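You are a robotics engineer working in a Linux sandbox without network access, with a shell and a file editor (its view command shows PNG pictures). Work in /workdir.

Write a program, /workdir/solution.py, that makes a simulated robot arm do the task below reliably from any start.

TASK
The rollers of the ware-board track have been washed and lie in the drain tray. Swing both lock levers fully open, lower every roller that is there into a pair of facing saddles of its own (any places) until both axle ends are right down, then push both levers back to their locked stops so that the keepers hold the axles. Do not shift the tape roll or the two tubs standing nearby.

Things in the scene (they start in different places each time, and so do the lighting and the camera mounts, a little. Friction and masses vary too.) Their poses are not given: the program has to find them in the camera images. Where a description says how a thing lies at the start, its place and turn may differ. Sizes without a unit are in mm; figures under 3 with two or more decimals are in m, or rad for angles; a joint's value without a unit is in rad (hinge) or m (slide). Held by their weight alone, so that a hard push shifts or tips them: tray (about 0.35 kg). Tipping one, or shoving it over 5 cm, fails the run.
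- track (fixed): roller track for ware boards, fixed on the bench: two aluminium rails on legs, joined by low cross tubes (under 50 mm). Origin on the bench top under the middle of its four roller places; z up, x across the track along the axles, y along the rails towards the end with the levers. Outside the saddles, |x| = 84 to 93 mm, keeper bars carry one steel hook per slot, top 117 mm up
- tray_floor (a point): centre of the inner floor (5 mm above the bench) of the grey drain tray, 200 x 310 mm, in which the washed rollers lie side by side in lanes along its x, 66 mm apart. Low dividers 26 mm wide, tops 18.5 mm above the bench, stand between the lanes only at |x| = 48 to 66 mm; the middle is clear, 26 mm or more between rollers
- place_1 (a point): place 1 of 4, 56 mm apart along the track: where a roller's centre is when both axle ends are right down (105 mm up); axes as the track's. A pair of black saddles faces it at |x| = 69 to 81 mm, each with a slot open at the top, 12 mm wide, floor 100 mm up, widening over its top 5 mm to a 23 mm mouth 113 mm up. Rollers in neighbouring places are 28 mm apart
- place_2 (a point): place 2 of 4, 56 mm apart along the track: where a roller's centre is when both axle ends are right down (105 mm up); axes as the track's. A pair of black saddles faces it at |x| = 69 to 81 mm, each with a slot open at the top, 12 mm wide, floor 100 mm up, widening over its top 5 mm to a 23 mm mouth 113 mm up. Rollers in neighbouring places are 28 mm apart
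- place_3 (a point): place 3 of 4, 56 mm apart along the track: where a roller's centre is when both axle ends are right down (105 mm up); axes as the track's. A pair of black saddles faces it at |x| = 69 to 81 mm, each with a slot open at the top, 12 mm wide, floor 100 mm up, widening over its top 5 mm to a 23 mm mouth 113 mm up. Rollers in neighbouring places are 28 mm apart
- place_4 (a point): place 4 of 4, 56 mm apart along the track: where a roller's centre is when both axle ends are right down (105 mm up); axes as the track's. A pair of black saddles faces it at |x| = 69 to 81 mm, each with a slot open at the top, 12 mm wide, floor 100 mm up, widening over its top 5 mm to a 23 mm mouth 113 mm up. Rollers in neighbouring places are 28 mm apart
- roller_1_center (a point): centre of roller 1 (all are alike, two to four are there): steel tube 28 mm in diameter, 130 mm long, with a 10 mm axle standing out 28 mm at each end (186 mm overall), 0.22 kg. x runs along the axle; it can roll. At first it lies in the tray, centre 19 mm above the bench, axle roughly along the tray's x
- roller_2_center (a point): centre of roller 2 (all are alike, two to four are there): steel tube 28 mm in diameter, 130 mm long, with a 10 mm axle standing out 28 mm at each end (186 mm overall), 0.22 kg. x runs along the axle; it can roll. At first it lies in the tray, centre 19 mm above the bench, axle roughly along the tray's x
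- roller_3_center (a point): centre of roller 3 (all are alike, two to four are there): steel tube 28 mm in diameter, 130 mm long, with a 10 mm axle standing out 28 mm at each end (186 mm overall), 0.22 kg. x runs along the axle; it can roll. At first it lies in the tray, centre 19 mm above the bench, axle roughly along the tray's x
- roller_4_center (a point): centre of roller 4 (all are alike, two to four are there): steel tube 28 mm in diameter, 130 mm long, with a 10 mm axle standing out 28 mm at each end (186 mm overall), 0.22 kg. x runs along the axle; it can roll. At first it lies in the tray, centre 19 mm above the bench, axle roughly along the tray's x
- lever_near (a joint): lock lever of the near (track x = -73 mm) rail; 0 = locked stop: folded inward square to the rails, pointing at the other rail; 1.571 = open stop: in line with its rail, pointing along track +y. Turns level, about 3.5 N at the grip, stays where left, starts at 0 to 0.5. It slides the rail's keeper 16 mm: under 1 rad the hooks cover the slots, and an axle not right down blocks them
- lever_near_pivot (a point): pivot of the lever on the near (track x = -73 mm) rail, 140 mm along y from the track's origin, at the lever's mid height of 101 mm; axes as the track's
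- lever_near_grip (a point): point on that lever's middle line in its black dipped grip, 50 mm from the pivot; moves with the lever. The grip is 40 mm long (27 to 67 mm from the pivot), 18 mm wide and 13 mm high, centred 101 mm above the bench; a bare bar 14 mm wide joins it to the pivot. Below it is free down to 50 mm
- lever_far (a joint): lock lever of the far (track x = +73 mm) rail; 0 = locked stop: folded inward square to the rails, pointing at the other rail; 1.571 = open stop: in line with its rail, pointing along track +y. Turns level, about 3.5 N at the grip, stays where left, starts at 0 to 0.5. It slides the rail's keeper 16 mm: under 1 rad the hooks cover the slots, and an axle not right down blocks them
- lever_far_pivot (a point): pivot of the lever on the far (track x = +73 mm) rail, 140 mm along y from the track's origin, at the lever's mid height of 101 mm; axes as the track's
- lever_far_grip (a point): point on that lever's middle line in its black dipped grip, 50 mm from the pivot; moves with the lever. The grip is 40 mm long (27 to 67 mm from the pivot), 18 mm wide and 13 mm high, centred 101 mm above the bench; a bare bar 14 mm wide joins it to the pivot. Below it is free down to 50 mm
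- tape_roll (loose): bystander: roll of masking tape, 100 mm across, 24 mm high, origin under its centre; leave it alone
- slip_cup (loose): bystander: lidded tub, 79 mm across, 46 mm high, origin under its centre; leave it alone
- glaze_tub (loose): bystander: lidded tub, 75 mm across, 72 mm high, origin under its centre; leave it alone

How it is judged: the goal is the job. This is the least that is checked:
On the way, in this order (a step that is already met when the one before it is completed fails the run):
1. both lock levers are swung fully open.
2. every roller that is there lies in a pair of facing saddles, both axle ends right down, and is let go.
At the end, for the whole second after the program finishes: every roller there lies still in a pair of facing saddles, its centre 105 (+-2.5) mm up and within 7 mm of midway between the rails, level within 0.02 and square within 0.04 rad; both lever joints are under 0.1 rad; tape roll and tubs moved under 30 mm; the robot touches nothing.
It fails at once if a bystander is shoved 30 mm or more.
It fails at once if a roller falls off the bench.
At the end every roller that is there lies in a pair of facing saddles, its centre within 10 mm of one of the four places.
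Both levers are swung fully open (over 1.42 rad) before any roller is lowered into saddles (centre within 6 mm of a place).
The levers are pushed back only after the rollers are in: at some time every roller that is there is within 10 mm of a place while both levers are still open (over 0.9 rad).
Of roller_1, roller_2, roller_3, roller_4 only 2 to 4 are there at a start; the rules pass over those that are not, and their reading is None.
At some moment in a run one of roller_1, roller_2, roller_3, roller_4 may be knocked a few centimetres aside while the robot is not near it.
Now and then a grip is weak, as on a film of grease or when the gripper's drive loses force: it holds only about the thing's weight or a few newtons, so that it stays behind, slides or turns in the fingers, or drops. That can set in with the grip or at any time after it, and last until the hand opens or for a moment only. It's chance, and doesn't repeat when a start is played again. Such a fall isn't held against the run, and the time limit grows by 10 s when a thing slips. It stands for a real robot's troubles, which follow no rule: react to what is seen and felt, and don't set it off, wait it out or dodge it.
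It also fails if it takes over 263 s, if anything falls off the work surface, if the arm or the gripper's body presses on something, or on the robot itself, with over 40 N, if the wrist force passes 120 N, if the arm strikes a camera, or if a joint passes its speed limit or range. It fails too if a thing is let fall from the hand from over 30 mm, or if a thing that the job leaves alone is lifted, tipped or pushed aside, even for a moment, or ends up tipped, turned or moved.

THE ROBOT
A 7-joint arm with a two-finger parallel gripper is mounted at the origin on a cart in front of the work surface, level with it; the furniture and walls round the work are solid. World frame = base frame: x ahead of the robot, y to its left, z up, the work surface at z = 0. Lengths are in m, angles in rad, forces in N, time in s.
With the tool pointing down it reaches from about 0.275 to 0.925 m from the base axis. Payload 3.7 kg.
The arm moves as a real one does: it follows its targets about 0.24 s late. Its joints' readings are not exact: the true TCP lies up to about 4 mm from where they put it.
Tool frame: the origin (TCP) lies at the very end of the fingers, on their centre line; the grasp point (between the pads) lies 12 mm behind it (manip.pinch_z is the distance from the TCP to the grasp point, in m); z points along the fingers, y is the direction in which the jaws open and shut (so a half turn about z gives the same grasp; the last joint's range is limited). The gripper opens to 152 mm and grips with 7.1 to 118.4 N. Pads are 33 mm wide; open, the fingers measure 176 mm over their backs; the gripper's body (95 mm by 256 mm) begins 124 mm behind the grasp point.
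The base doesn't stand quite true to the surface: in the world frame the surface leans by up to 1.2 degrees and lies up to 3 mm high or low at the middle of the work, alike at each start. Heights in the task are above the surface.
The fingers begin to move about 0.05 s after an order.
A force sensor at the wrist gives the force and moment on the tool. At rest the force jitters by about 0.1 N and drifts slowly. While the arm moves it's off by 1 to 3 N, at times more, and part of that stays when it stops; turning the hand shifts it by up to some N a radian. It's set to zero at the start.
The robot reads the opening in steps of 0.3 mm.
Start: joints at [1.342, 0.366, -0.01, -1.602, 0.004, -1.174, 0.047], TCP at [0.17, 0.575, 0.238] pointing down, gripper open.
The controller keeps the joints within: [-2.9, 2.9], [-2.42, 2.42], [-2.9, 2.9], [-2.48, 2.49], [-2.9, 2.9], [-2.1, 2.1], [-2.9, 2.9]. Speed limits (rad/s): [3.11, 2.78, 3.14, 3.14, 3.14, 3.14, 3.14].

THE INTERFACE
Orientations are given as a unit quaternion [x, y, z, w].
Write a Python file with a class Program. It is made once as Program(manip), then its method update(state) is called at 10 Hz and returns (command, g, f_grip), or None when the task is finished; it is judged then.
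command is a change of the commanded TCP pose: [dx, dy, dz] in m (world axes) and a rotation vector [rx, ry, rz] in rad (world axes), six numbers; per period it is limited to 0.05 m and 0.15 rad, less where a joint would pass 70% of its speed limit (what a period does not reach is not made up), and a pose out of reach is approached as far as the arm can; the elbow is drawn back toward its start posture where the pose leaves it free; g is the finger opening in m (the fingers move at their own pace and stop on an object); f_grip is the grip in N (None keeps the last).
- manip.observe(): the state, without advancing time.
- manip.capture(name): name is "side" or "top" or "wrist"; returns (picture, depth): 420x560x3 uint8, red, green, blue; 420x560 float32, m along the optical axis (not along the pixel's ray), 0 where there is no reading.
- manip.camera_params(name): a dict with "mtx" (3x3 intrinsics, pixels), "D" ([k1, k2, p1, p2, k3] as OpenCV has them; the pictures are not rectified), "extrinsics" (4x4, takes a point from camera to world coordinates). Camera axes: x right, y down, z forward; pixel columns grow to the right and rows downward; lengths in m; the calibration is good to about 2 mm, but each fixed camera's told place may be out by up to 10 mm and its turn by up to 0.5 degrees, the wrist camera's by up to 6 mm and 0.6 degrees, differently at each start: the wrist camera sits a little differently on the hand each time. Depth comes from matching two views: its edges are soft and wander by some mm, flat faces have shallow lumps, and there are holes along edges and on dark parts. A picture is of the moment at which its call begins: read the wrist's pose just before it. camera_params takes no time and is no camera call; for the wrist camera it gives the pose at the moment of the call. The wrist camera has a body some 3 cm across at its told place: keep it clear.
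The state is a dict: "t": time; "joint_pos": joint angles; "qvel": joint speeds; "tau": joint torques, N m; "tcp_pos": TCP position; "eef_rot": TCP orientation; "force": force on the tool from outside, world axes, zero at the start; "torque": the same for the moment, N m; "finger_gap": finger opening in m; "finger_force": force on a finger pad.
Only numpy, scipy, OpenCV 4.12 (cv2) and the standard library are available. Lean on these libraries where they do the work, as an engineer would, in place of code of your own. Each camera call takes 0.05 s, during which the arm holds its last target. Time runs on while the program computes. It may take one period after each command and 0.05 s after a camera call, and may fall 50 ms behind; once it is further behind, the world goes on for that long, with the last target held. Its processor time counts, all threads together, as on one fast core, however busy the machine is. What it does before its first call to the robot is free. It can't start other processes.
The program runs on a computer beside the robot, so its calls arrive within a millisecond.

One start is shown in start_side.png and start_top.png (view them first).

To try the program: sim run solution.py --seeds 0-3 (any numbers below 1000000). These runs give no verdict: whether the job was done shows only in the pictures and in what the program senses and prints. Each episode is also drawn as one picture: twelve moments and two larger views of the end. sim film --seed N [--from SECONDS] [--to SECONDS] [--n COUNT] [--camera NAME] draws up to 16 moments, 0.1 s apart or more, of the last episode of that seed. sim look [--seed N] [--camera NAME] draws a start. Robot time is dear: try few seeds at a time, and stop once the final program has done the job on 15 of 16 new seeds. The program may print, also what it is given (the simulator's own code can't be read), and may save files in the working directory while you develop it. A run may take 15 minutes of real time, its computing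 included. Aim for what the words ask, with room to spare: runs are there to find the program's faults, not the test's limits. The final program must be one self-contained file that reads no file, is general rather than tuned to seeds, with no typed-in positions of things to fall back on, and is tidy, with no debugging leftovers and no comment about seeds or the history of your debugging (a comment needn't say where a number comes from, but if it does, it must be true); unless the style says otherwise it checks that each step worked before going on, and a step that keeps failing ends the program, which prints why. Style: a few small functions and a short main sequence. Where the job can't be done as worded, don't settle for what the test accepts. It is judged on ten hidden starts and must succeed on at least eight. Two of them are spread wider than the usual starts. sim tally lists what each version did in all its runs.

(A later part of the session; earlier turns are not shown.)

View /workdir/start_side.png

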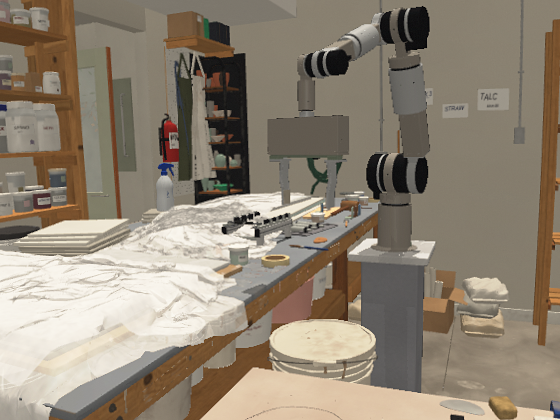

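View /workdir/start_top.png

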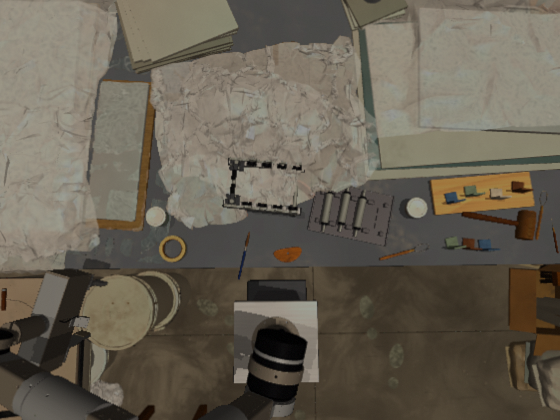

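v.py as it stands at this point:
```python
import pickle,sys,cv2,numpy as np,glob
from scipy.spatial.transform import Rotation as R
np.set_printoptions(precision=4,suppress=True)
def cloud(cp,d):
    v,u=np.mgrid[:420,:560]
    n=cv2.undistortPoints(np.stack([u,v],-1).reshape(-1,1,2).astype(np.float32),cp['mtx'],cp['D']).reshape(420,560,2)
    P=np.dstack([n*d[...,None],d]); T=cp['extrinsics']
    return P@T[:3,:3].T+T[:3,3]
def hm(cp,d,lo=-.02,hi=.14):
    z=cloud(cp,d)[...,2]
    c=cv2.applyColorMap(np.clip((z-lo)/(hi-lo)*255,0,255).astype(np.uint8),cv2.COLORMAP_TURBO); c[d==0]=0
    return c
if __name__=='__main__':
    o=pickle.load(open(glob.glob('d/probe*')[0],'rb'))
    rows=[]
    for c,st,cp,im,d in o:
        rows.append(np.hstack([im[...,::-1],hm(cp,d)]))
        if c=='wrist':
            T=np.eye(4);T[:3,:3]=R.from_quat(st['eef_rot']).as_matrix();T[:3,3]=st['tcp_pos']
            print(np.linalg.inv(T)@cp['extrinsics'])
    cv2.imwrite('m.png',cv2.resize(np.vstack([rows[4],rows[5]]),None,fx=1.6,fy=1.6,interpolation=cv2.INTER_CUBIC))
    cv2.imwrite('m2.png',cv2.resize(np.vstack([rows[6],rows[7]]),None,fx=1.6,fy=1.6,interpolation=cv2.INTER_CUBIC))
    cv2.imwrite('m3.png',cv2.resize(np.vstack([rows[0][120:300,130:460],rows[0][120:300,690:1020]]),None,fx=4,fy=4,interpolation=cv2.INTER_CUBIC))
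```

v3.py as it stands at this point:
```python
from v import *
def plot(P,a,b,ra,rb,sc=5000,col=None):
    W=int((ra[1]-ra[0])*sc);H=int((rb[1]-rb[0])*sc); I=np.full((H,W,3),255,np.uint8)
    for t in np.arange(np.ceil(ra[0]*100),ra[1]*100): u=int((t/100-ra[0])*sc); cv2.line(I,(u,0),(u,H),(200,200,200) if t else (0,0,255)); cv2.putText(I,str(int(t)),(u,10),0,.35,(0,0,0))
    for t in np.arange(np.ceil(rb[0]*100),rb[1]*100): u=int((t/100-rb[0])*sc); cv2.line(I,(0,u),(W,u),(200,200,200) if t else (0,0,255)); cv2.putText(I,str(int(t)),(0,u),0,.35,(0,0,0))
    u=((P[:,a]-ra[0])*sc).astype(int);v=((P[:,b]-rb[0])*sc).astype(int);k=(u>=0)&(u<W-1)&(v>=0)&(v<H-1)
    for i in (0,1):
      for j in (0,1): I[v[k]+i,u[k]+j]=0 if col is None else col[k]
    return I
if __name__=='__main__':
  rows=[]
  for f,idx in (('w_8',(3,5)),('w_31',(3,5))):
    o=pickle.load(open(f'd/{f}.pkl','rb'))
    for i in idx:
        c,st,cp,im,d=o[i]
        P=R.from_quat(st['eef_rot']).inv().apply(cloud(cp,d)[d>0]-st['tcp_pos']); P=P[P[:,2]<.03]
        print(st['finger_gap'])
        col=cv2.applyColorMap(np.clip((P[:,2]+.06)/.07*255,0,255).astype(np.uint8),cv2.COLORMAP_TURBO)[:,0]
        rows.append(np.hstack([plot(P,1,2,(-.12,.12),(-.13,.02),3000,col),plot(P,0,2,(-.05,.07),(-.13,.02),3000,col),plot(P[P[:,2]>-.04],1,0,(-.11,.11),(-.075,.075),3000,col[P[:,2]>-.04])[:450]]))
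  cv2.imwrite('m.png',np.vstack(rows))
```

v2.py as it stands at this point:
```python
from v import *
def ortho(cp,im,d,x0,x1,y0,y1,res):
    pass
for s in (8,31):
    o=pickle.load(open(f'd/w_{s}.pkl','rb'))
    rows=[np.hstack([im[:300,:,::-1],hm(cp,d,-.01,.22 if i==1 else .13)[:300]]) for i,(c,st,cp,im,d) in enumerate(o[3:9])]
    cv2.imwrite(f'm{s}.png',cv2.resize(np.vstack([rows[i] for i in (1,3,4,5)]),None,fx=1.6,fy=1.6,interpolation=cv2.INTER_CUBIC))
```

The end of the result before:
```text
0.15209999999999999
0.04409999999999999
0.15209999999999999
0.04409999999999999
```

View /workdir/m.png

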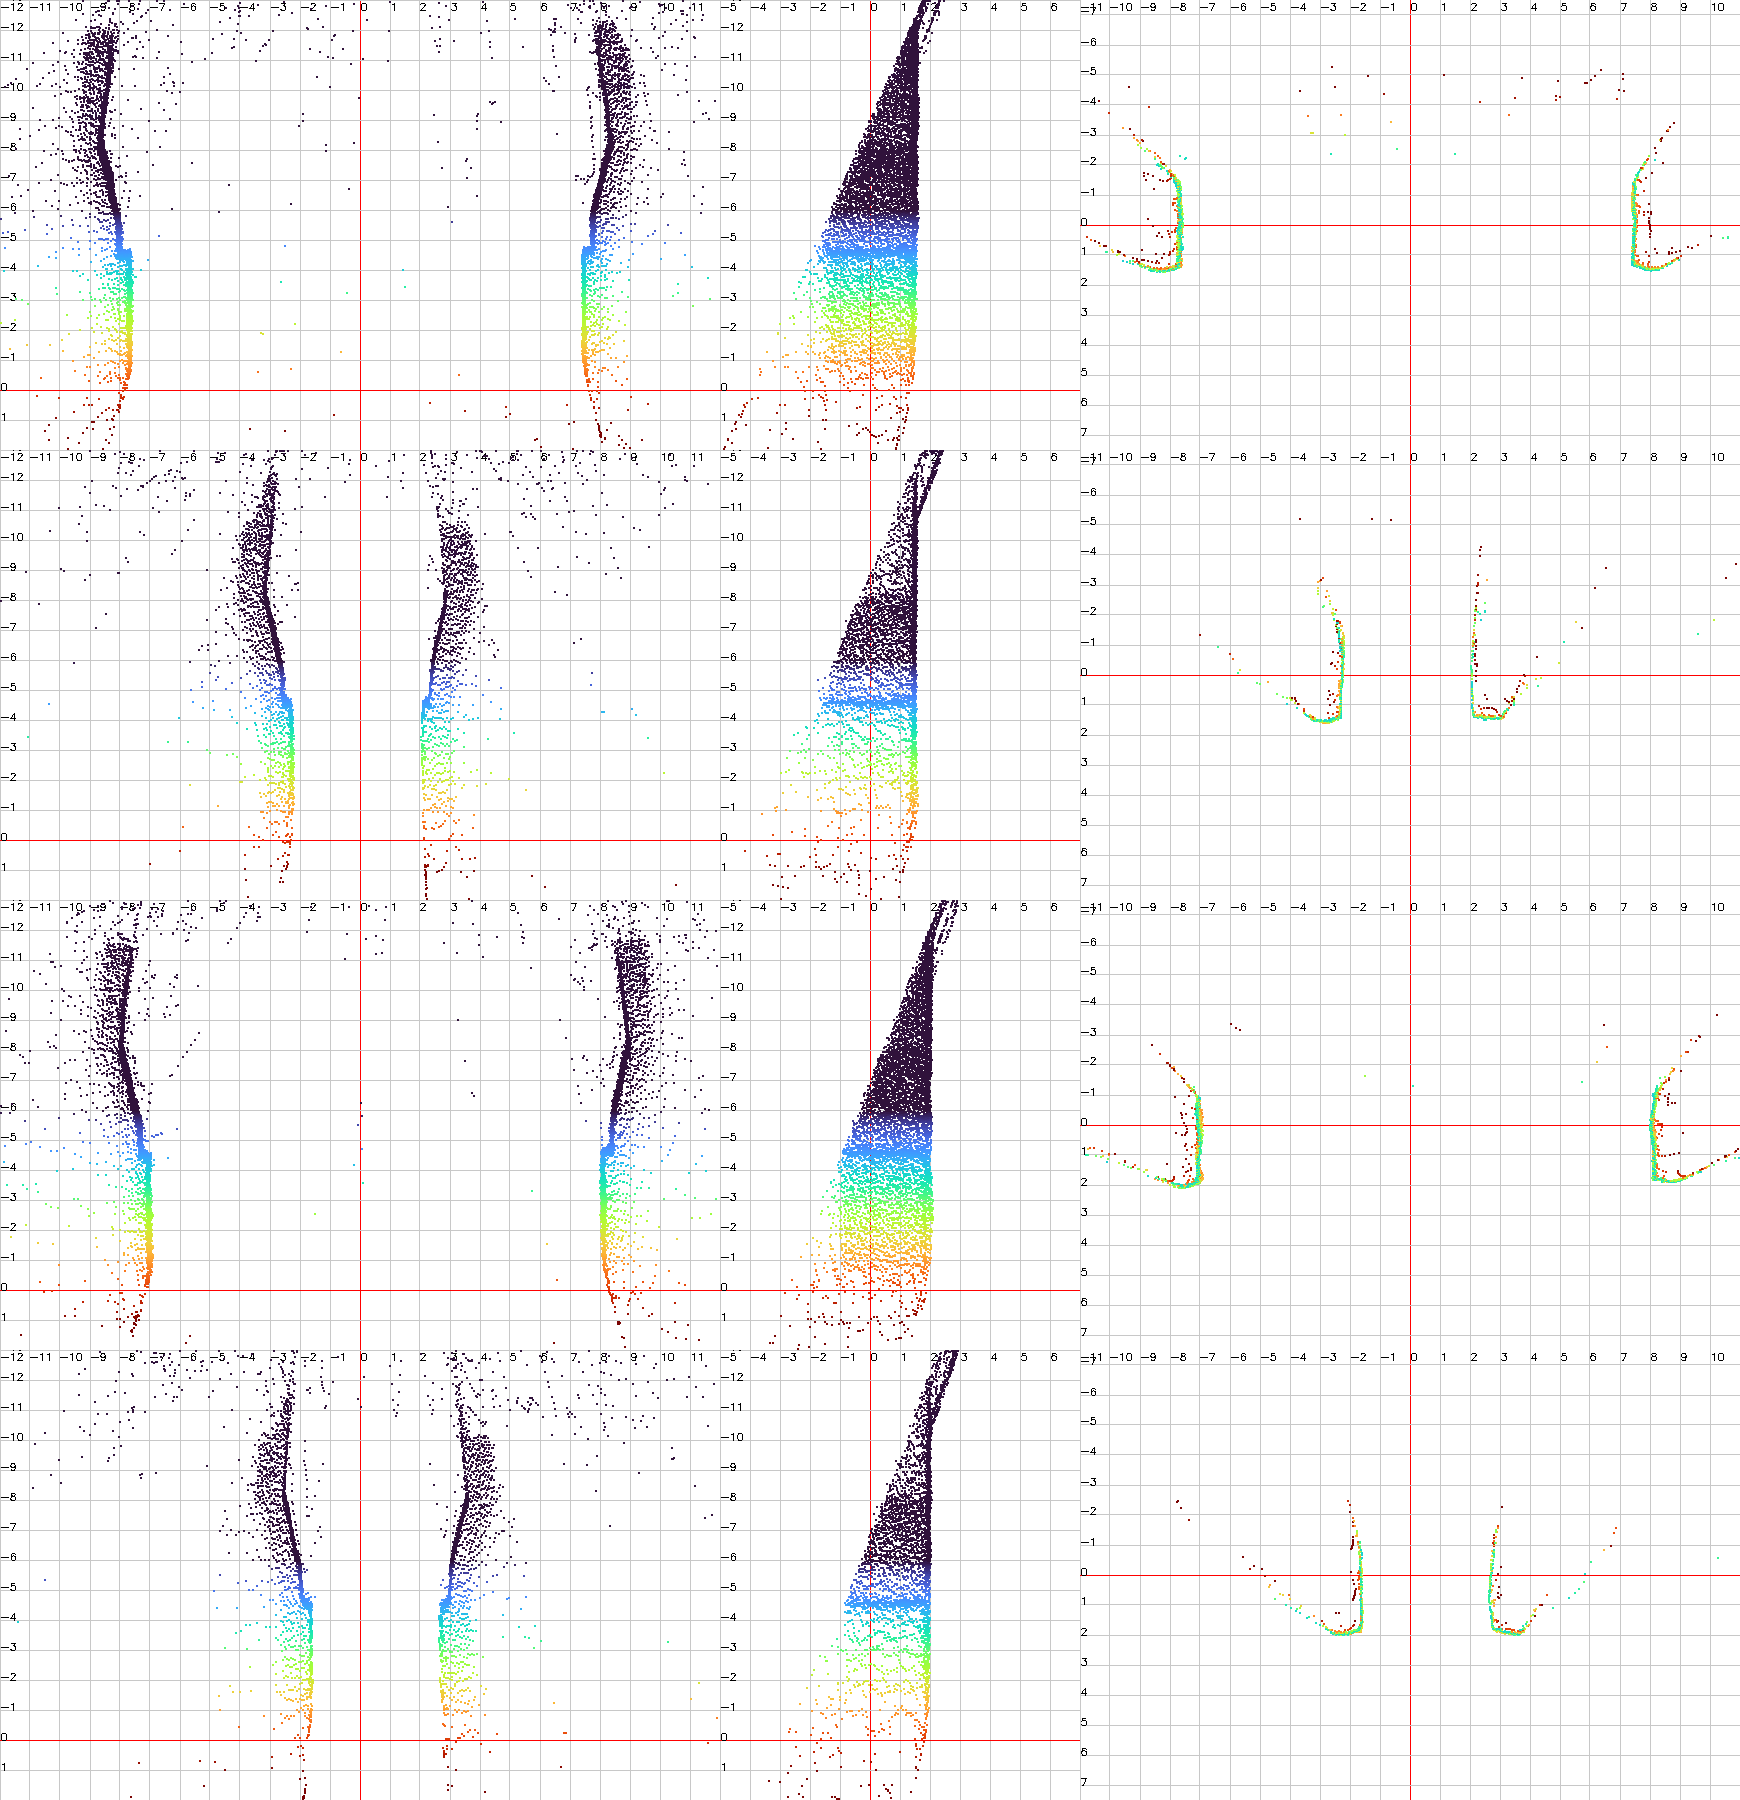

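```bash
cd /workdir; cat > t1.py <<'E'
from v import *
import time
from v3 import plot
PL=np.array([-.084,-.028,.028,.084])
def project(cp,P):
    T=np.linalg.inv(cp['extrinsics']); Q=P@T[:3,:3].T+T[:3,3]
    n=Q[...,:2]/Q[...,2:]; n=n*(1+cp['D'][0]*(n**2).sum(-1,keepdims=True))
    return (n*np.diag(cp['mtx'])[:2]+cp['mtx'][:2,2]).astype(np.float32)
def coarse(cp,im,d):
    g=cv2.cvtColor(im,cv2.COLOR_RGB2GRAY).astype(np.float32)
    dark=1-g/np.maximum(cv2.morphologyEx(g,cv2.MORPH_CLOSE,np.ones((9,9))),1)
    d=np.where(d>0,d,cv2.medianBlur(d,5))
    z=cloud(cp,d)[...,2]
    f=(dark*((d==0)|(abs(z-.105)<.035))).astype(np.float32)
    res=.004
    X,Y=np.meshgrid(np.arange(.1,1.05,res),np.arange(-.9,.9,res),indexing='ij')
    F=cv2.remap(f,project(cp,np.dstack([X,Y,0*X+.105])),None,cv2.INTER_LINEAR)
    u,v=np.mgrid[-45:46,-45:46]*res
    out=[]
    for a in np.radians(np.arange(-180,180,3)):
        x=u*np.cos(a)+v*np.sin(a); y=-u*np.sin(a)+v*np.cos(a)
        T=((abs(abs(x)-.075)<.006)&(abs(y[...,None]-PL).min(-1)<.016))|((abs(x)<.07)&(abs(x)>.01)&(abs(y-.145)<.015))*1.
        S=cv2.matchTemplate(F,cv2.GaussianBlur(T.astype(np.float32),(0,0),.8),cv2.TM_CCOEFF) if 1 else 0
        i,j=np.unravel_index(S.argmax(),S.shape); out.append((S[i,j],X[i+45,j+45],Y[i+45,j+45],a))
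    out=np.array(out); b=out[out[:,0].argmax()]
    return b,out[np.cos(out[:,3]-b[3])<.9,0].max(),F
if __name__=='__main__':
  for f in sorted(glob.glob('d/top_*')):
    t=time.time(); b,s2,F=coarse(*pickle.load(open(f,'rb'))); print(f,b,s2,time.time()-t)
E
sed -i 's/T=((abs(abs(x)-.075)<.006)&(abs(y\[...,None\]-PL).min(-1)<.016))|((abs(x)<.07)&(abs(x)>.01)&(abs(y-.145)<.015))\*1./T=((abs(abs(x)-.075)<.006)\&(abs(y[...,None]-PL).min(-1)<.016))+.5*((abs(x)<.07)\&(abs(x)>.01)\&(abs(y-.145)<.015))/' t1.py; python3 t1.py
cat > t2.py <<'E'
from t1 import *
I=[]
for s,idx in ((8,(3,6,7)),(31,(3,6,7))):
    o=pickle.load(open(f'd/w_{s}.pkl','rb')); b=coarse(*o[0][2:])[0]
    for i in idx[:2]:
        c,st,cp,im,d=o[i]
        P=R.from_euler('z',-b[3]).apply(cloud(cp,d)[d>0]-[b[1],b[2],0]); col=im[d>0][:,::-1]; k=(P[:,2]>.08)&(P[:,2]<.125); P=P[k];col=col[k]
        hc=cv2.applyColorMap(np.clip((P[:,2]-.085)/.04*255,0,255).astype(np.uint8),cv2.COLORMAP_TURBO)[:,0]
        k=(abs(P[:,1])<.11)
        I.append(np.hstack([plot(P,1,0,(-.13,.19),(-.11,.11),2200,col),plot(P,1,0,(-.13,.19),(-.11,.11),2200,hc),plot(P[k],2,0,(.07,.13),(-.11,.11),2200,col[k])]))
cv2.imwrite('m.png',np.vstack(I))
E
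python3 t2.py
```

View /workdir/m.png

```text
d/top_0.pkl [149.5675   0.58     0.12    -0.1571] 115.43289184570312 0.17718982696533203
d/top_11.pkl [161.1067   0.508    0.048   -0.1571] 108.4509506225586 0.1687626838684082
d/top_14.pkl [154.9417   0.488    0.02     0.1047] 105.68778228759766 0.16510915756225586
d/top_15.pkl [135.543    0.48     0.088   -0.1571] 90.74420928955078 0.16186046600341797
d/top_18.pkl [164.4118   0.488    0.116   -0.1571] 105.73059844970703 0.1601107120513916
d/top_20.pkl [169.7017   0.564    0.032    0.    ] 118.52483367919922 0.16172432899475098
d/top_21.pkl [132.6882   0.6      0.024   -0.1047] 85.14220428466797 0.16086316108703613
d/top_22.pkl [163.2322   0.492    0.124    0.0524] 111.69807434082031 0.1605818271636963
d/top_23.pkl [162.6381   0.512    0.004   -0.1047] 106.95513916015625 0.16193056106567383
d/top_25.pkl [136.2016   0.524   -0.04    -0.0524] 84.11909484863281 0.15996146202087402
d/top_27.pkl [150.5462   0.604    0.08    -0.0524] 114.16364288330078 0.16235065460205078
d/top_31.pkl [133.5072   0.612    0.      -0.0524] 91.46458435058594 0.16037940979003906
d/top_36.pkl [156.4119   0.548    0.12    -0.0524] 101.70325469970703 0.16708087921142578
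d/top_8.pkl [160.8842   0.476    0.112    0.0524] 101.91590118408203 0.163834810256958
```

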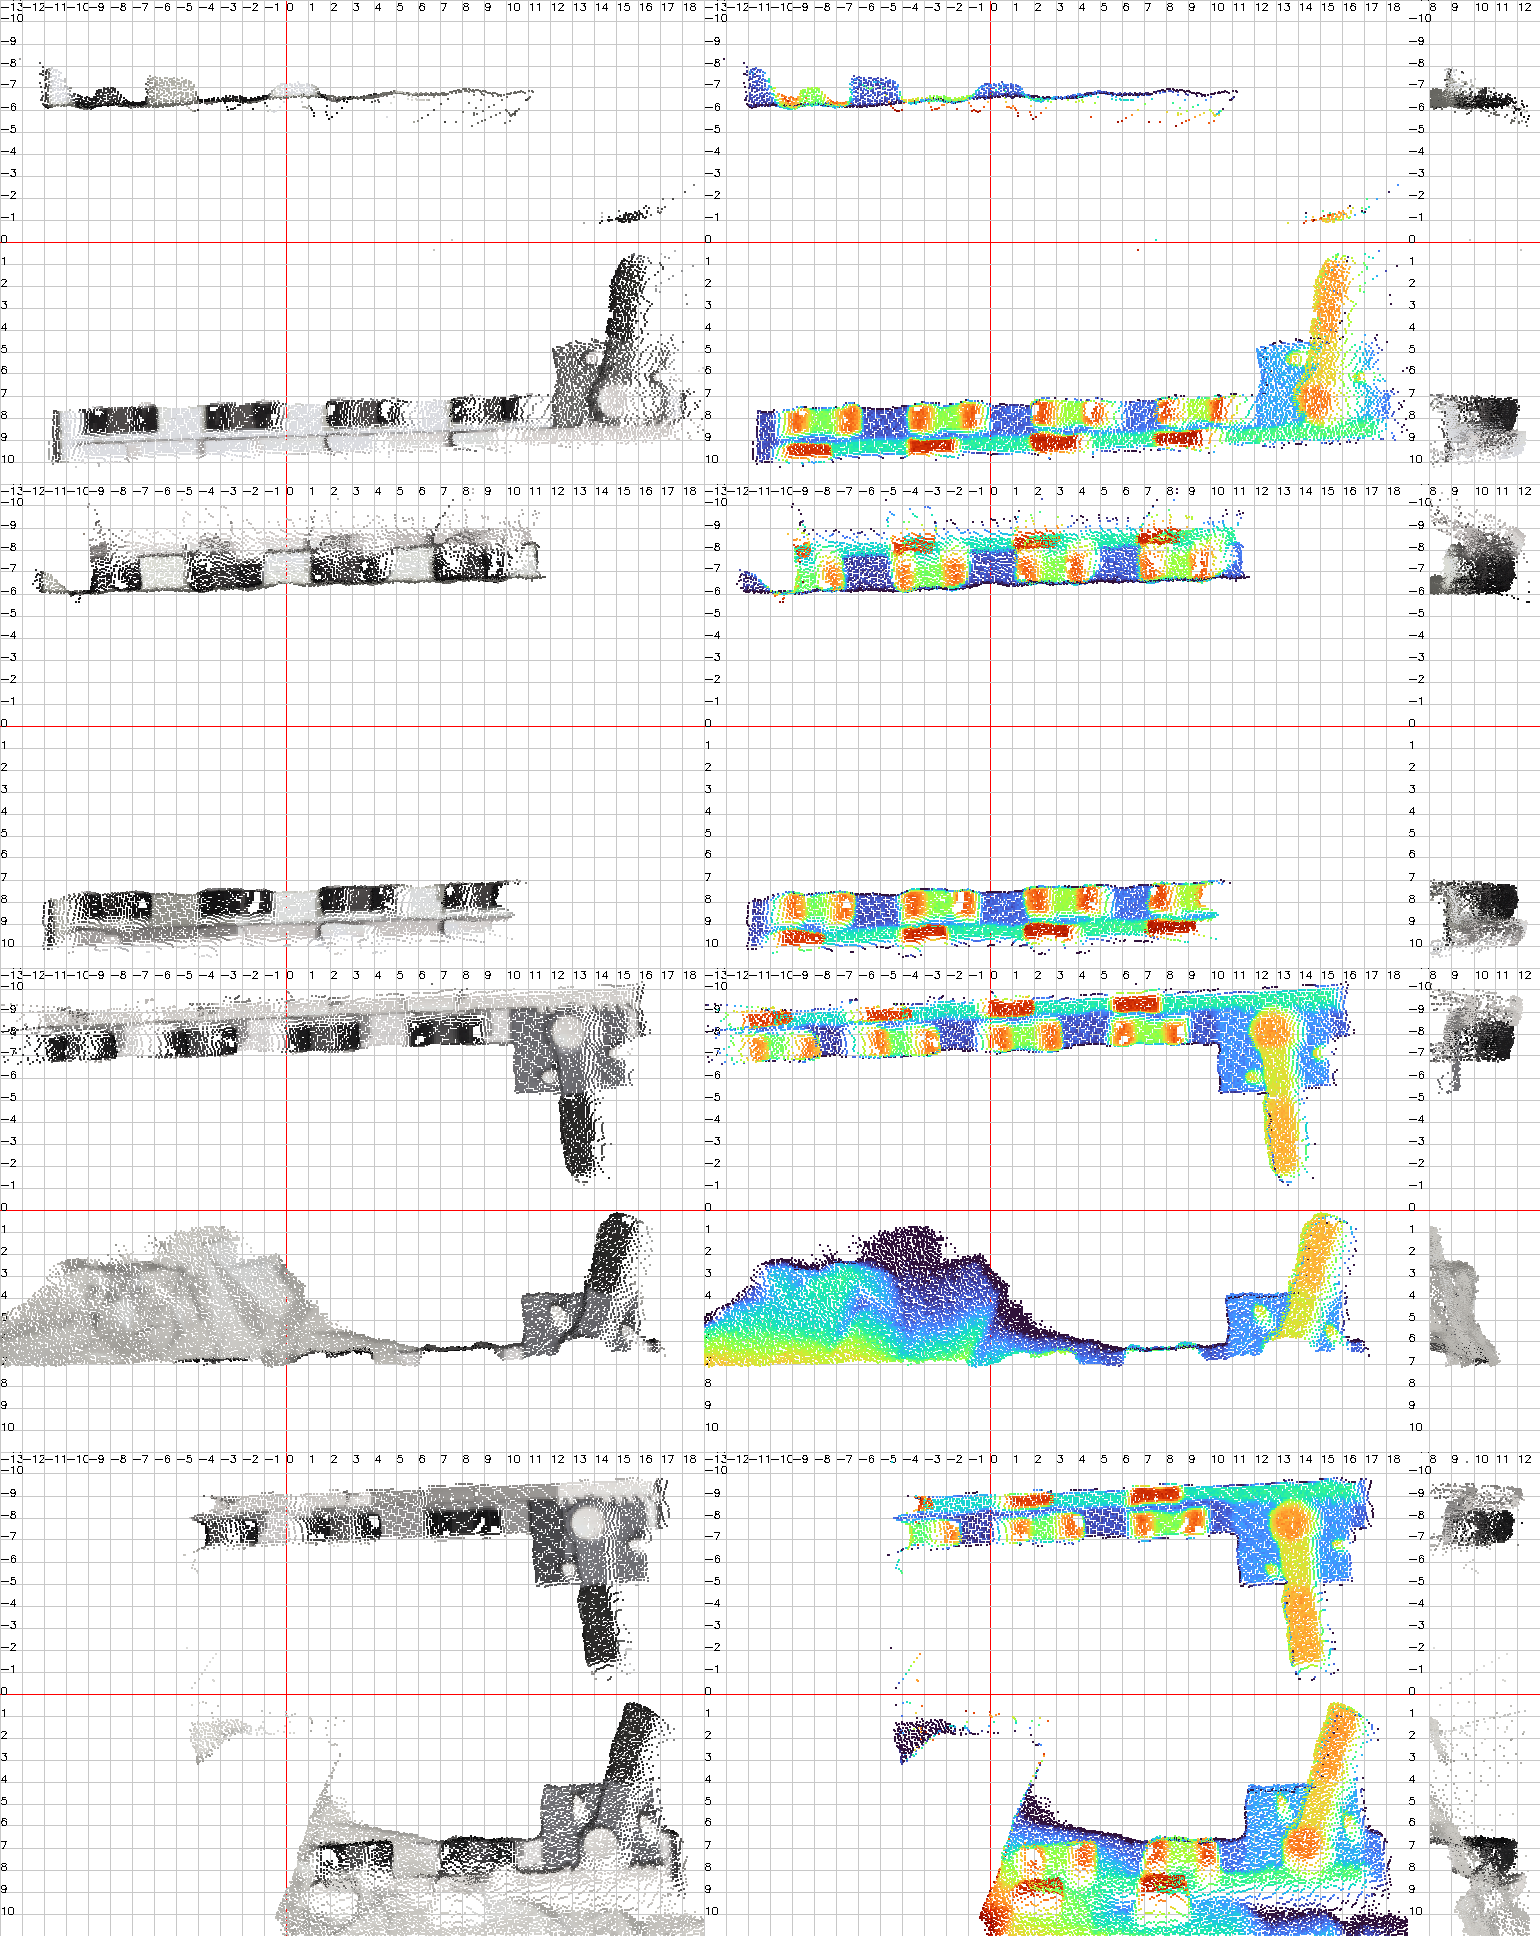

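```bash
cd /workdir; cat > t3.py <<'E'
from t1 import *
from scipy.spatial import cKDTree
from scipy import ndimage
def dens(cp,im,d):
    d=np.where(d>0,d,cv2.medianBlur(d,5))
    P=cloud(cp,d); S=cv2.GaussianBlur(P,(0,0),1.2)
    n=np.cross(np.gradient(S,axis=0),np.gradient(S,axis=1)); n/=np.linalg.norm(n,axis=2,keepdims=True)+1e-12
    Q=P-.014*n
    ok=(d>.15)&(abs(P[...,2]-.07)<.075)&(n[...,2]>.5)
    t=time.time()
    cnt=np.zeros(d.shape); cnt[ok]=cKDTree(Q[ok]).query_ball_point(Q[ok],.003,return_length=True)
    print(time.time()-t)
    return cnt*(d/cp['mtx'][0,0])**2*1e6
I=[]
o=pickle.load(open(glob.glob('d/probe*')[0],'rb')); V=[o[4],o[6],o[7]]+[pickle.load(open(f'd/w_{s}.pkl','rb'))[i] for s,i in ((8,8),(31,8),(31,7))]
for c,st,cp,im,d in V:
    a=dens(cp,im,d); I.append(np.hstack([im[:300,:,::-1],cv2.applyColorMap(np.clip(a*2,0,255).astype(np.uint8),cv2.COLORMAP_TURBO)[:300]]))
cv2.imwrite('m.png',np.vstack(I))
E
python3 t3.py
for s in $(seq 100 195); do sim look --seed $s --camera top >/dev/null; done; python3 -c "
import cv2,numpy as np
im=[cv2.putText(cv2.convertScaleAbs(cv2.imread(f'pics/look_{i}.png')[140:275,190:430],alpha=1.4),str(i+60),(5,15),0,.5,(0,0,255),2) for i in range(40,136)]
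cv2.imwrite('m2.png',np.vstack([np.hstack(im[i:i+8]) for i in range(0,96,8)]))"
```

View /workdir/m.png

View /workdir/m2.png

```text
0.17612910270690918
0.15061402320861816
0.19100642204284668
0.2145991325378418
0.2150270938873291
0.18198895454406738
```

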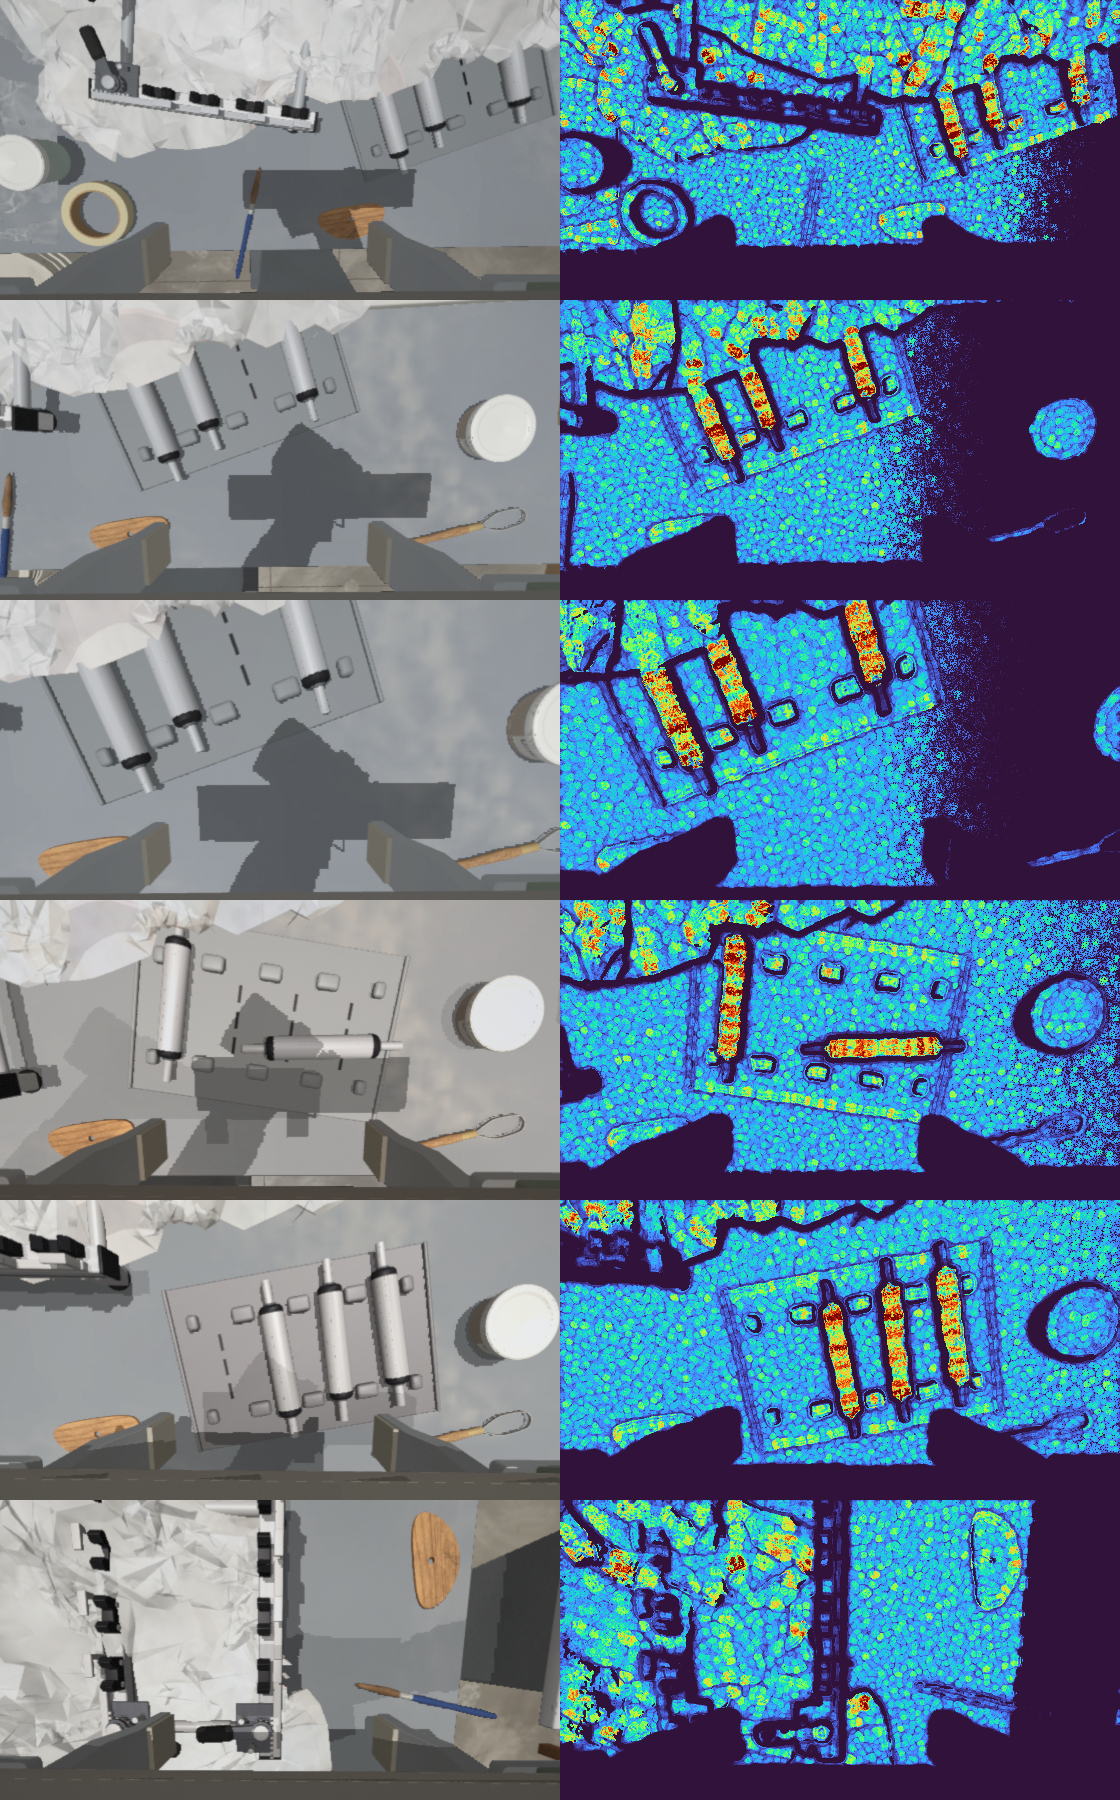

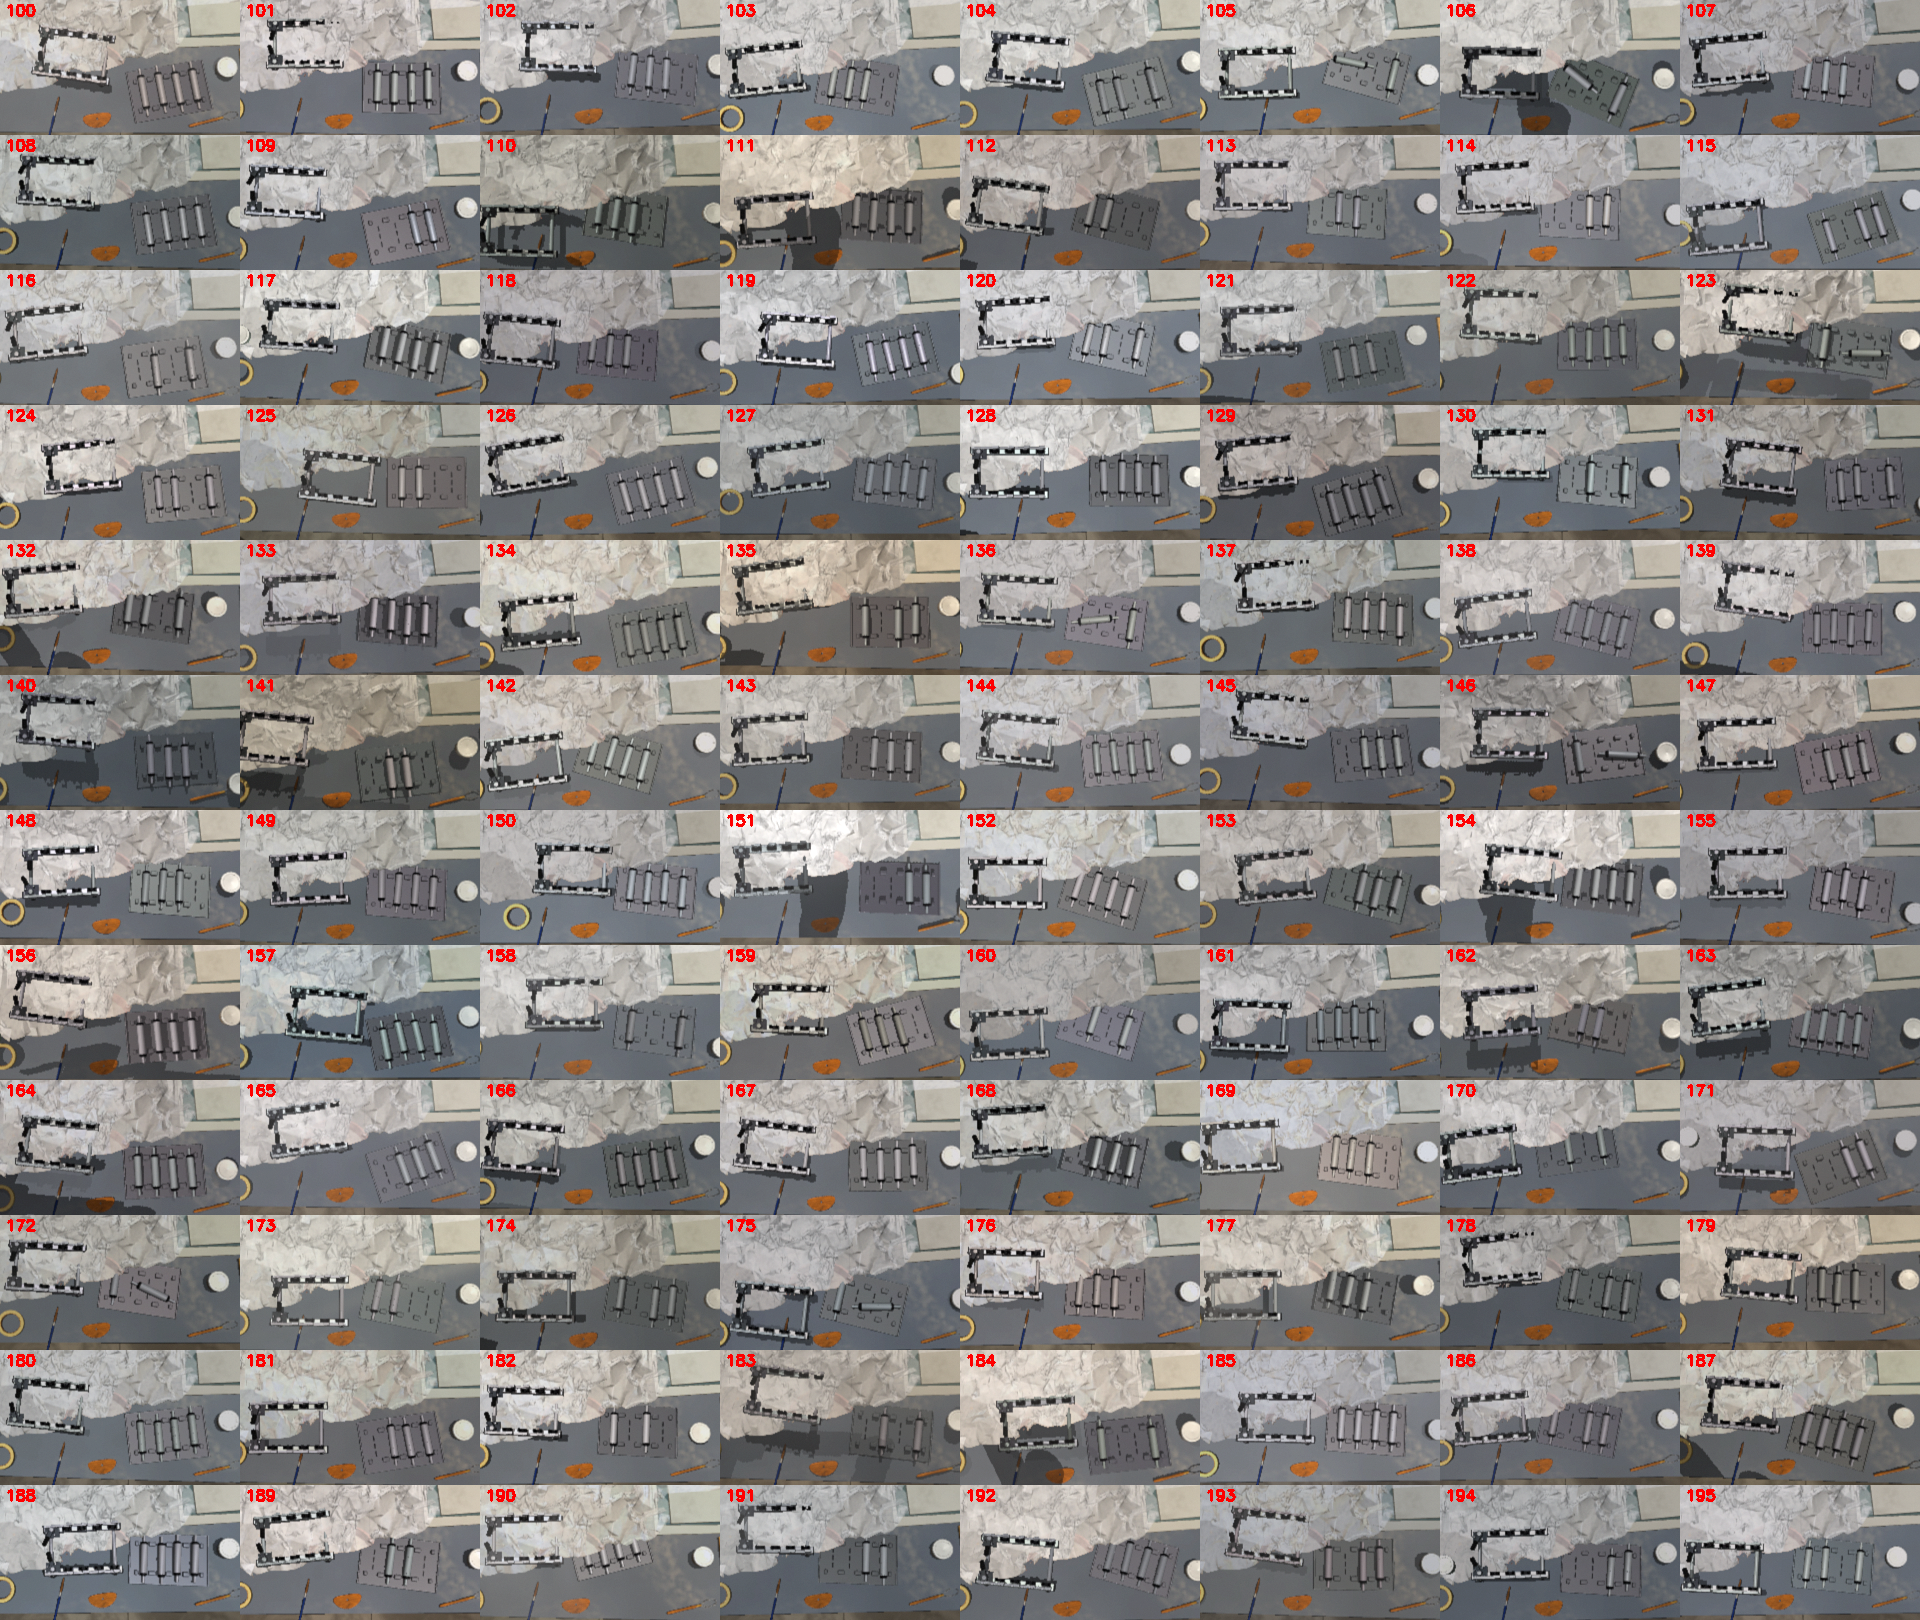

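```bash
cd /workdir; for s in 190 151 170 106 142; do sed "s/SEED/$s/" probe_top.py > pt.py; sim run pt.py --seeds $s | head -1; done
cat > t4.py <<'E'
from t1 import *
from scipy import ndimage
def hints(cp,im,d):
    d=np.where(d>0,d,cv2.medianBlur(d,5)); P=cloud(cp,d); z=P[...,2]
    px=.028*cp['mtx'][0,0]/cp['extrinsics'][2,3]
    v,u=np.mgrid[-14:15,-14:15]/px; best=np.full(d.shape,-1.)
    z=np.where(d>0,z,0).clip(-.01,.2).astype(np.float32)
    for a in np.radians(np.arange(0,180,15)):
        al=u*np.cos(a)+v*np.sin(a); ac=v*np.cos(a)-u*np.sin(a)
        m=[cv2.filter2D(z,-1,(k/k.sum()).astype(np.float32)) for k in [(abs(al)<1)&(abs(ac-o)<.2) for o in (0,-.9,.9)]]
        best=np.maximum(best,m[0]-np.maximum(m[1],m[2]))
    r=np.hypot(P[...,0],P[...,1])
    best*=(abs(z-.028)<.02)&(r>.28)&(r<.92)&(P[...,0]>0)
    pk=np.argwhere((best==ndimage.maximum_filter(best,21))&(best>.008)); pk=pk[np.argsort(-best[tuple(pk.T)])]
    return [np.r_[P[i,j,:2],best[i,j]*1000].round(2).tolist() for i,j in pk]
for f in sorted(glob.glob('d/top_*')):
    a=pickle.load(open(f,'rb')); print(f,coarse(*a)[:2],hints(*a)[:7])
for f in glob.glob('d/w_*')+glob.glob('d/probe*'):
  for c,st,cp,im,d in pickle.load(open(f,'rb')):
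    if c!='wrist' or st['finger_gap']<.1: continue
    P=R.from_quat(st['eef_rot']).inv().apply(cloud(cp,d)[d>0]-st['tcp_pos']); x,y,z=P.T; h=st['finger_gap']/2
    pad=(abs(z+.024)<.014)&(abs(x)<.008)&(abs(abs(y)-h)<.012)
    a,b=np.median(y[pad&(y>0)]),np.median(y[pad&(y<0)]); dy=(a+b)/2
    out=abs(y-dy)-h
    dx=np.median(x[(abs(z+.035)<.02)&(abs(out-.007)<.003)&(x>.005)])
    k=(abs(z+.046)<.008)&(abs(out-.0012)<.0008)&(abs(x)<.008)
    print(f,np.array([dx,dy,(a-b)/2-h,np.median(z[k])])*1000,k.sum())
E
python3 t4.py
```

```text
seed 190: ran (1.35 s)
seed 151: ran (1.35 s)
seed 170: ran (1.35 s)
seed 106: ran (1.35 s)
seed 142: ran (1.35 s)
d/top_0.pkl (array([149.5675,   0.58  ,   0.12  ,  -0.1571]), np.float64(115.43289184570312)) [[0.04, 0.7, 88.35], [0.31, 0.74, 41.17], [0.48, 0.02, 37.21], [0.32, 0.86, 35.52], [0.6, 0.32, 32.3], [0.34, -0.76, 31.36], [0.31, 0.8, 29.76]]
d/top_106.pkl (array([157.3372,   0.5   ,   0.048 ,  -0.0524]), np.float64(107.78076171875)) [[0.06, 0.69, 95.74], [0.12, 0.71, 94.8], [0.29, 0.71, 72.08], [0.31, 0.75, 61.31], [0.43, 0.0, 55.24], [0.23, 0.67, 53.18], [0.52, 0.21, 51.2]]
d/top_11.pkl (array([161.1067,   0.508 ,   0.048 ,  -0.1571]), np.float64(108.4509506225586)) [[0.04, 0.71, 68.0], [0.27, 0.7, 46.34], [0.41, -0.05, 45.88], [0.54, 0.21, 45.63], [0.46, -0.03, 40.99], [0.44, 0.24, 34.19], [0.46, 0.18, 33.16]]
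d/top_14.pkl (array([154.9417,   0.488 ,   0.02  ,   0.1047]), np.float64(105.68778228759766)) [[0.22, 0.64, 78.21], [0.31, 0.83, 46.12], [0.43, -0.11, 42.98], [0.28, 0.72, 41.8], [0.47, -0.08, 40.9], [0.49, 0.18, 39.51], [0.35, -0.68, 33.56]]
d/top_142.pkl (array([130.4375,   0.456 ,   0.12  ,   0.1571]), np.float64(97.73113250732422)) [[0.24, 0.65, 88.79], [0.3, 0.81, 68.74], [0.29, 0.73, 55.19], [0.3, 0.86, 42.67], [0.38, -0.01, 41.26], [0.43, 0.27, 40.57], [0.47, 0.03, 39.57]]
d/top_15.pkl (array([135.543 ,   0.48  ,   0.088 ,  -0.1571]), np.float64(90.74420928955078)) [[0.28, 0.73, 66.26], [0.5, 0.26, 59.46], [0.48, -0.0, 41.63], [0.37, -0.01, 39.56], [0.41, 0.29, 34.43], [0.35, -0.69, 30.4], [0.53, -0.2, 27.11]]
d/top_151.pkl (array([130.8664,   0.524 ,   0.12  ,   0.0524]), np.float64(85.11936950683594)) [[0.52, 0.28, 55.34], [0.28, 0.71, 48.26], [0.46, -0.0, 41.9], [0.31, 0.86, 39.99], [0.35, -0.69, 30.89], [0.43, 0.3, 30.1], [0.34, -0.74, 29.6]]
d/top_170.pkl (array([173.538 ,   0.48  ,   0.156 ,   0.1571]), np.float64(110.1143798828125)) [[0.07, 0.76, 85.37], [0.03, 0.71, 84.32], [0.29, 0.73, 40.21], [0.4, 0.03, 37.66], [0.43, 0.33, 35.53], [0.46, 0.06, 33.81], [0.35, -0.69, 33.66]]
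d/top_18.pkl (array([164.4118,   0.488 ,   0.116 ,  -0.1571]), np.float64(105.73059844970703)) [[0.29, 0.7, 60.34], [0.23, 0.67, 50.59], [0.52, 0.28, 46.3], [0.39, 0.01, 45.88], [0.44, 0.03, 39.86], [0.43, 0.32, 33.43], [0.32, 0.83, 28.8]]
d/top_190.pkl (array([133.2042,   0.576 ,   0.128 ,   0.0524]), np.float64(93.6091079711914)) [[0.3, 0.73, 55.24], [0.31, 0.85, 51.65], [0.49, 0.01, 36.2], [0.55, 0.31, 29.89], [0.53, -0.7, 28.58], [0.04, 0.7, 26.41], [0.36, -0.75, 25.8]]
d/top_20.pkl (array([169.7017,   0.564 ,   0.032 ,   0.    ]), np.float64(118.52483367919922)) [[0.05, 0.72, 111.32], [0.29, 0.77, 51.71], [0.29, 0.82, 41.34], [0.57, 0.19, 40.72], [0.48, -0.09, 40.44], [0.35, -0.71, 32.75], [0.34, -0.77, 30.35]]
d/top_21.pkl (array([132.6882,   0.6   ,   0.024 ,  -0.1047]), np.float64(85.14220428466797)) [[0.04, 0.71, 81.78], [0.25, 0.67, 69.63], [0.31, 0.79, 47.18], [0.5, -0.08, 36.42], [0.35, -0.83, 29.94], [0.53, -0.69, 29.55], [0.36, -0.69, 28.7]]
d/top_22.pkl (array([163.2322,   0.492 ,   0.124 ,   0.0524]), np.float64(111.69807434082031)) [[0.03, 0.71, 69.42], [0.29, 0.87, 55.85], [0.3, 0.76, 47.91], [0.14, 0.74, 45.04], [0.41, 0.01, 39.95], [0.39, 0.31, 34.94], [0.51, 0.29, 29.86]]
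d/top_23.pkl (array([162.6381,   0.512 ,   0.004 ,  -0.1047]), np.float64(106.95513916015625)) [[0.07, 0.73, 72.83], [0.31, 0.84, 59.5], [0.29, 0.7, 59.36], [0.32, 0.79, 46.33], [0.54, 0.16, 41.57], [0.41, -0.1, 41.51], [0.2, 0.72, 37.47]]
d/top_25.pkl (array([136.2016,   0.524 ,  -0.04  ,  -0.0524]), np.float64(84.11909484863281)) [[0.3, 0.86, 79.16], [0.22, 0.62, 77.05], [0.53, 0.12, 49.56], [0.44, -0.16, 44.71], [0.29, 0.72, 37.13], [0.45, 0.14, 30.72], [0.45, -0.25, 28.77]]
d/top_27.pkl (array([150.5462,   0.604 ,   0.08  ,  -0.0524]), np.float64(114.16364288330078)) [[0.24, 0.64, 77.79], [0.28, 0.87, 41.8], [0.29, 0.71, 38.56], [0.31, 0.83, 36.73], [0.03, 0.7, 35.02], [0.35, -0.75, 33.29], [0.53, 0.27, 27.35]]
d/top_31.pkl (array([133.5072,   0.612 ,   0.    ,  -0.0524]), np.float64(91.46458435058594)) [[0.3, 0.7, 66.3], [0.1, 0.7, 58.29], [0.33, 0.77, 41.81], [0.36, -0.69, 32.94], [0.35, -0.75, 31.06], [0.53, -0.7, 29.35], [0.53, 0.19, 29.11]]
d/top_36.pkl (array([156.4119,   0.548 ,   0.12  ,  -0.0524]), np.float64(101.70325469970703)) [[0.21, 0.66, 80.74], [0.57, 0.28, 62.11], [0.06, 0.71, 62.11], [0.11, 0.69, 60.96], [0.3, 0.74, 57.45], [0.45, 0.02, 42.6], [0.34, -0.76, 34.66]]
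d/top_8.pkl (array([160.8842,   0.476 ,   0.112 ,   0.0524]), np.float64(101.91590118408203)) [[0.04, 0.68, 80.92], [0.31, 0.76, 61.95], [0.47, 0.27, 52.39], [0.4, -0.02, 44.06], [0.31, 0.86, 41.84], [0.45, 0.02, 39.78], [0.34, -0.75, 34.17]]
d/w_31.pkl [ 19.0416   5.3462  -0.3264 -45.5611] 146
d/w_31.pkl [ 19.0866   5.1804  -0.3382 -45.914 ] 155
d/w_31.pkl [ 19.1998   5.3428  -0.3417 -45.5774] 155
d/w_31.pkl [ 19.0212   5.2755  -0.281  -45.9408] 151
d/w_31.pkl [ 19.1306   5.4391  -0.6228 -45.9329] 170
d/w_8.pkl [ 14.7107  -1.2037  -0.3839 -45.9602] 137
d/w_8.pkl [ 14.8381  -1.1313  -0.355  -46.047 ] 160
d/w_8.pkl [ 14.8626  -1.1392  -0.3676 -45.9183] 153
d/w_8.pkl [ 14.8839  -1.1482  -0.1861 -45.9979] 140
d/w_8.pkl [ 14.7464  -1.3839  -0.3154 -45.8806] 131
d/probe_1799226145.pkl [ 12.5697   1.9146   0.4327 -44.7692] 162
d/probe_1799226145.pkl [ 12.7364   1.9213   0.3194 -45.2936] 148
d/probe_1799226145.pkl [ 12.5534   1.9912   0.1873 -45.2621] 161
d/probe_1799226145.pkl [ 12.6566   1.8907   0.2369 -45.1471] 160
d/probe_1799226145.pkl [ 12.6206   2.0099   0.2943 -45.2598] 154
d/probe_1799226145.pkl [ 12.4662   1.855    0.4146 -45.2048] 150
```

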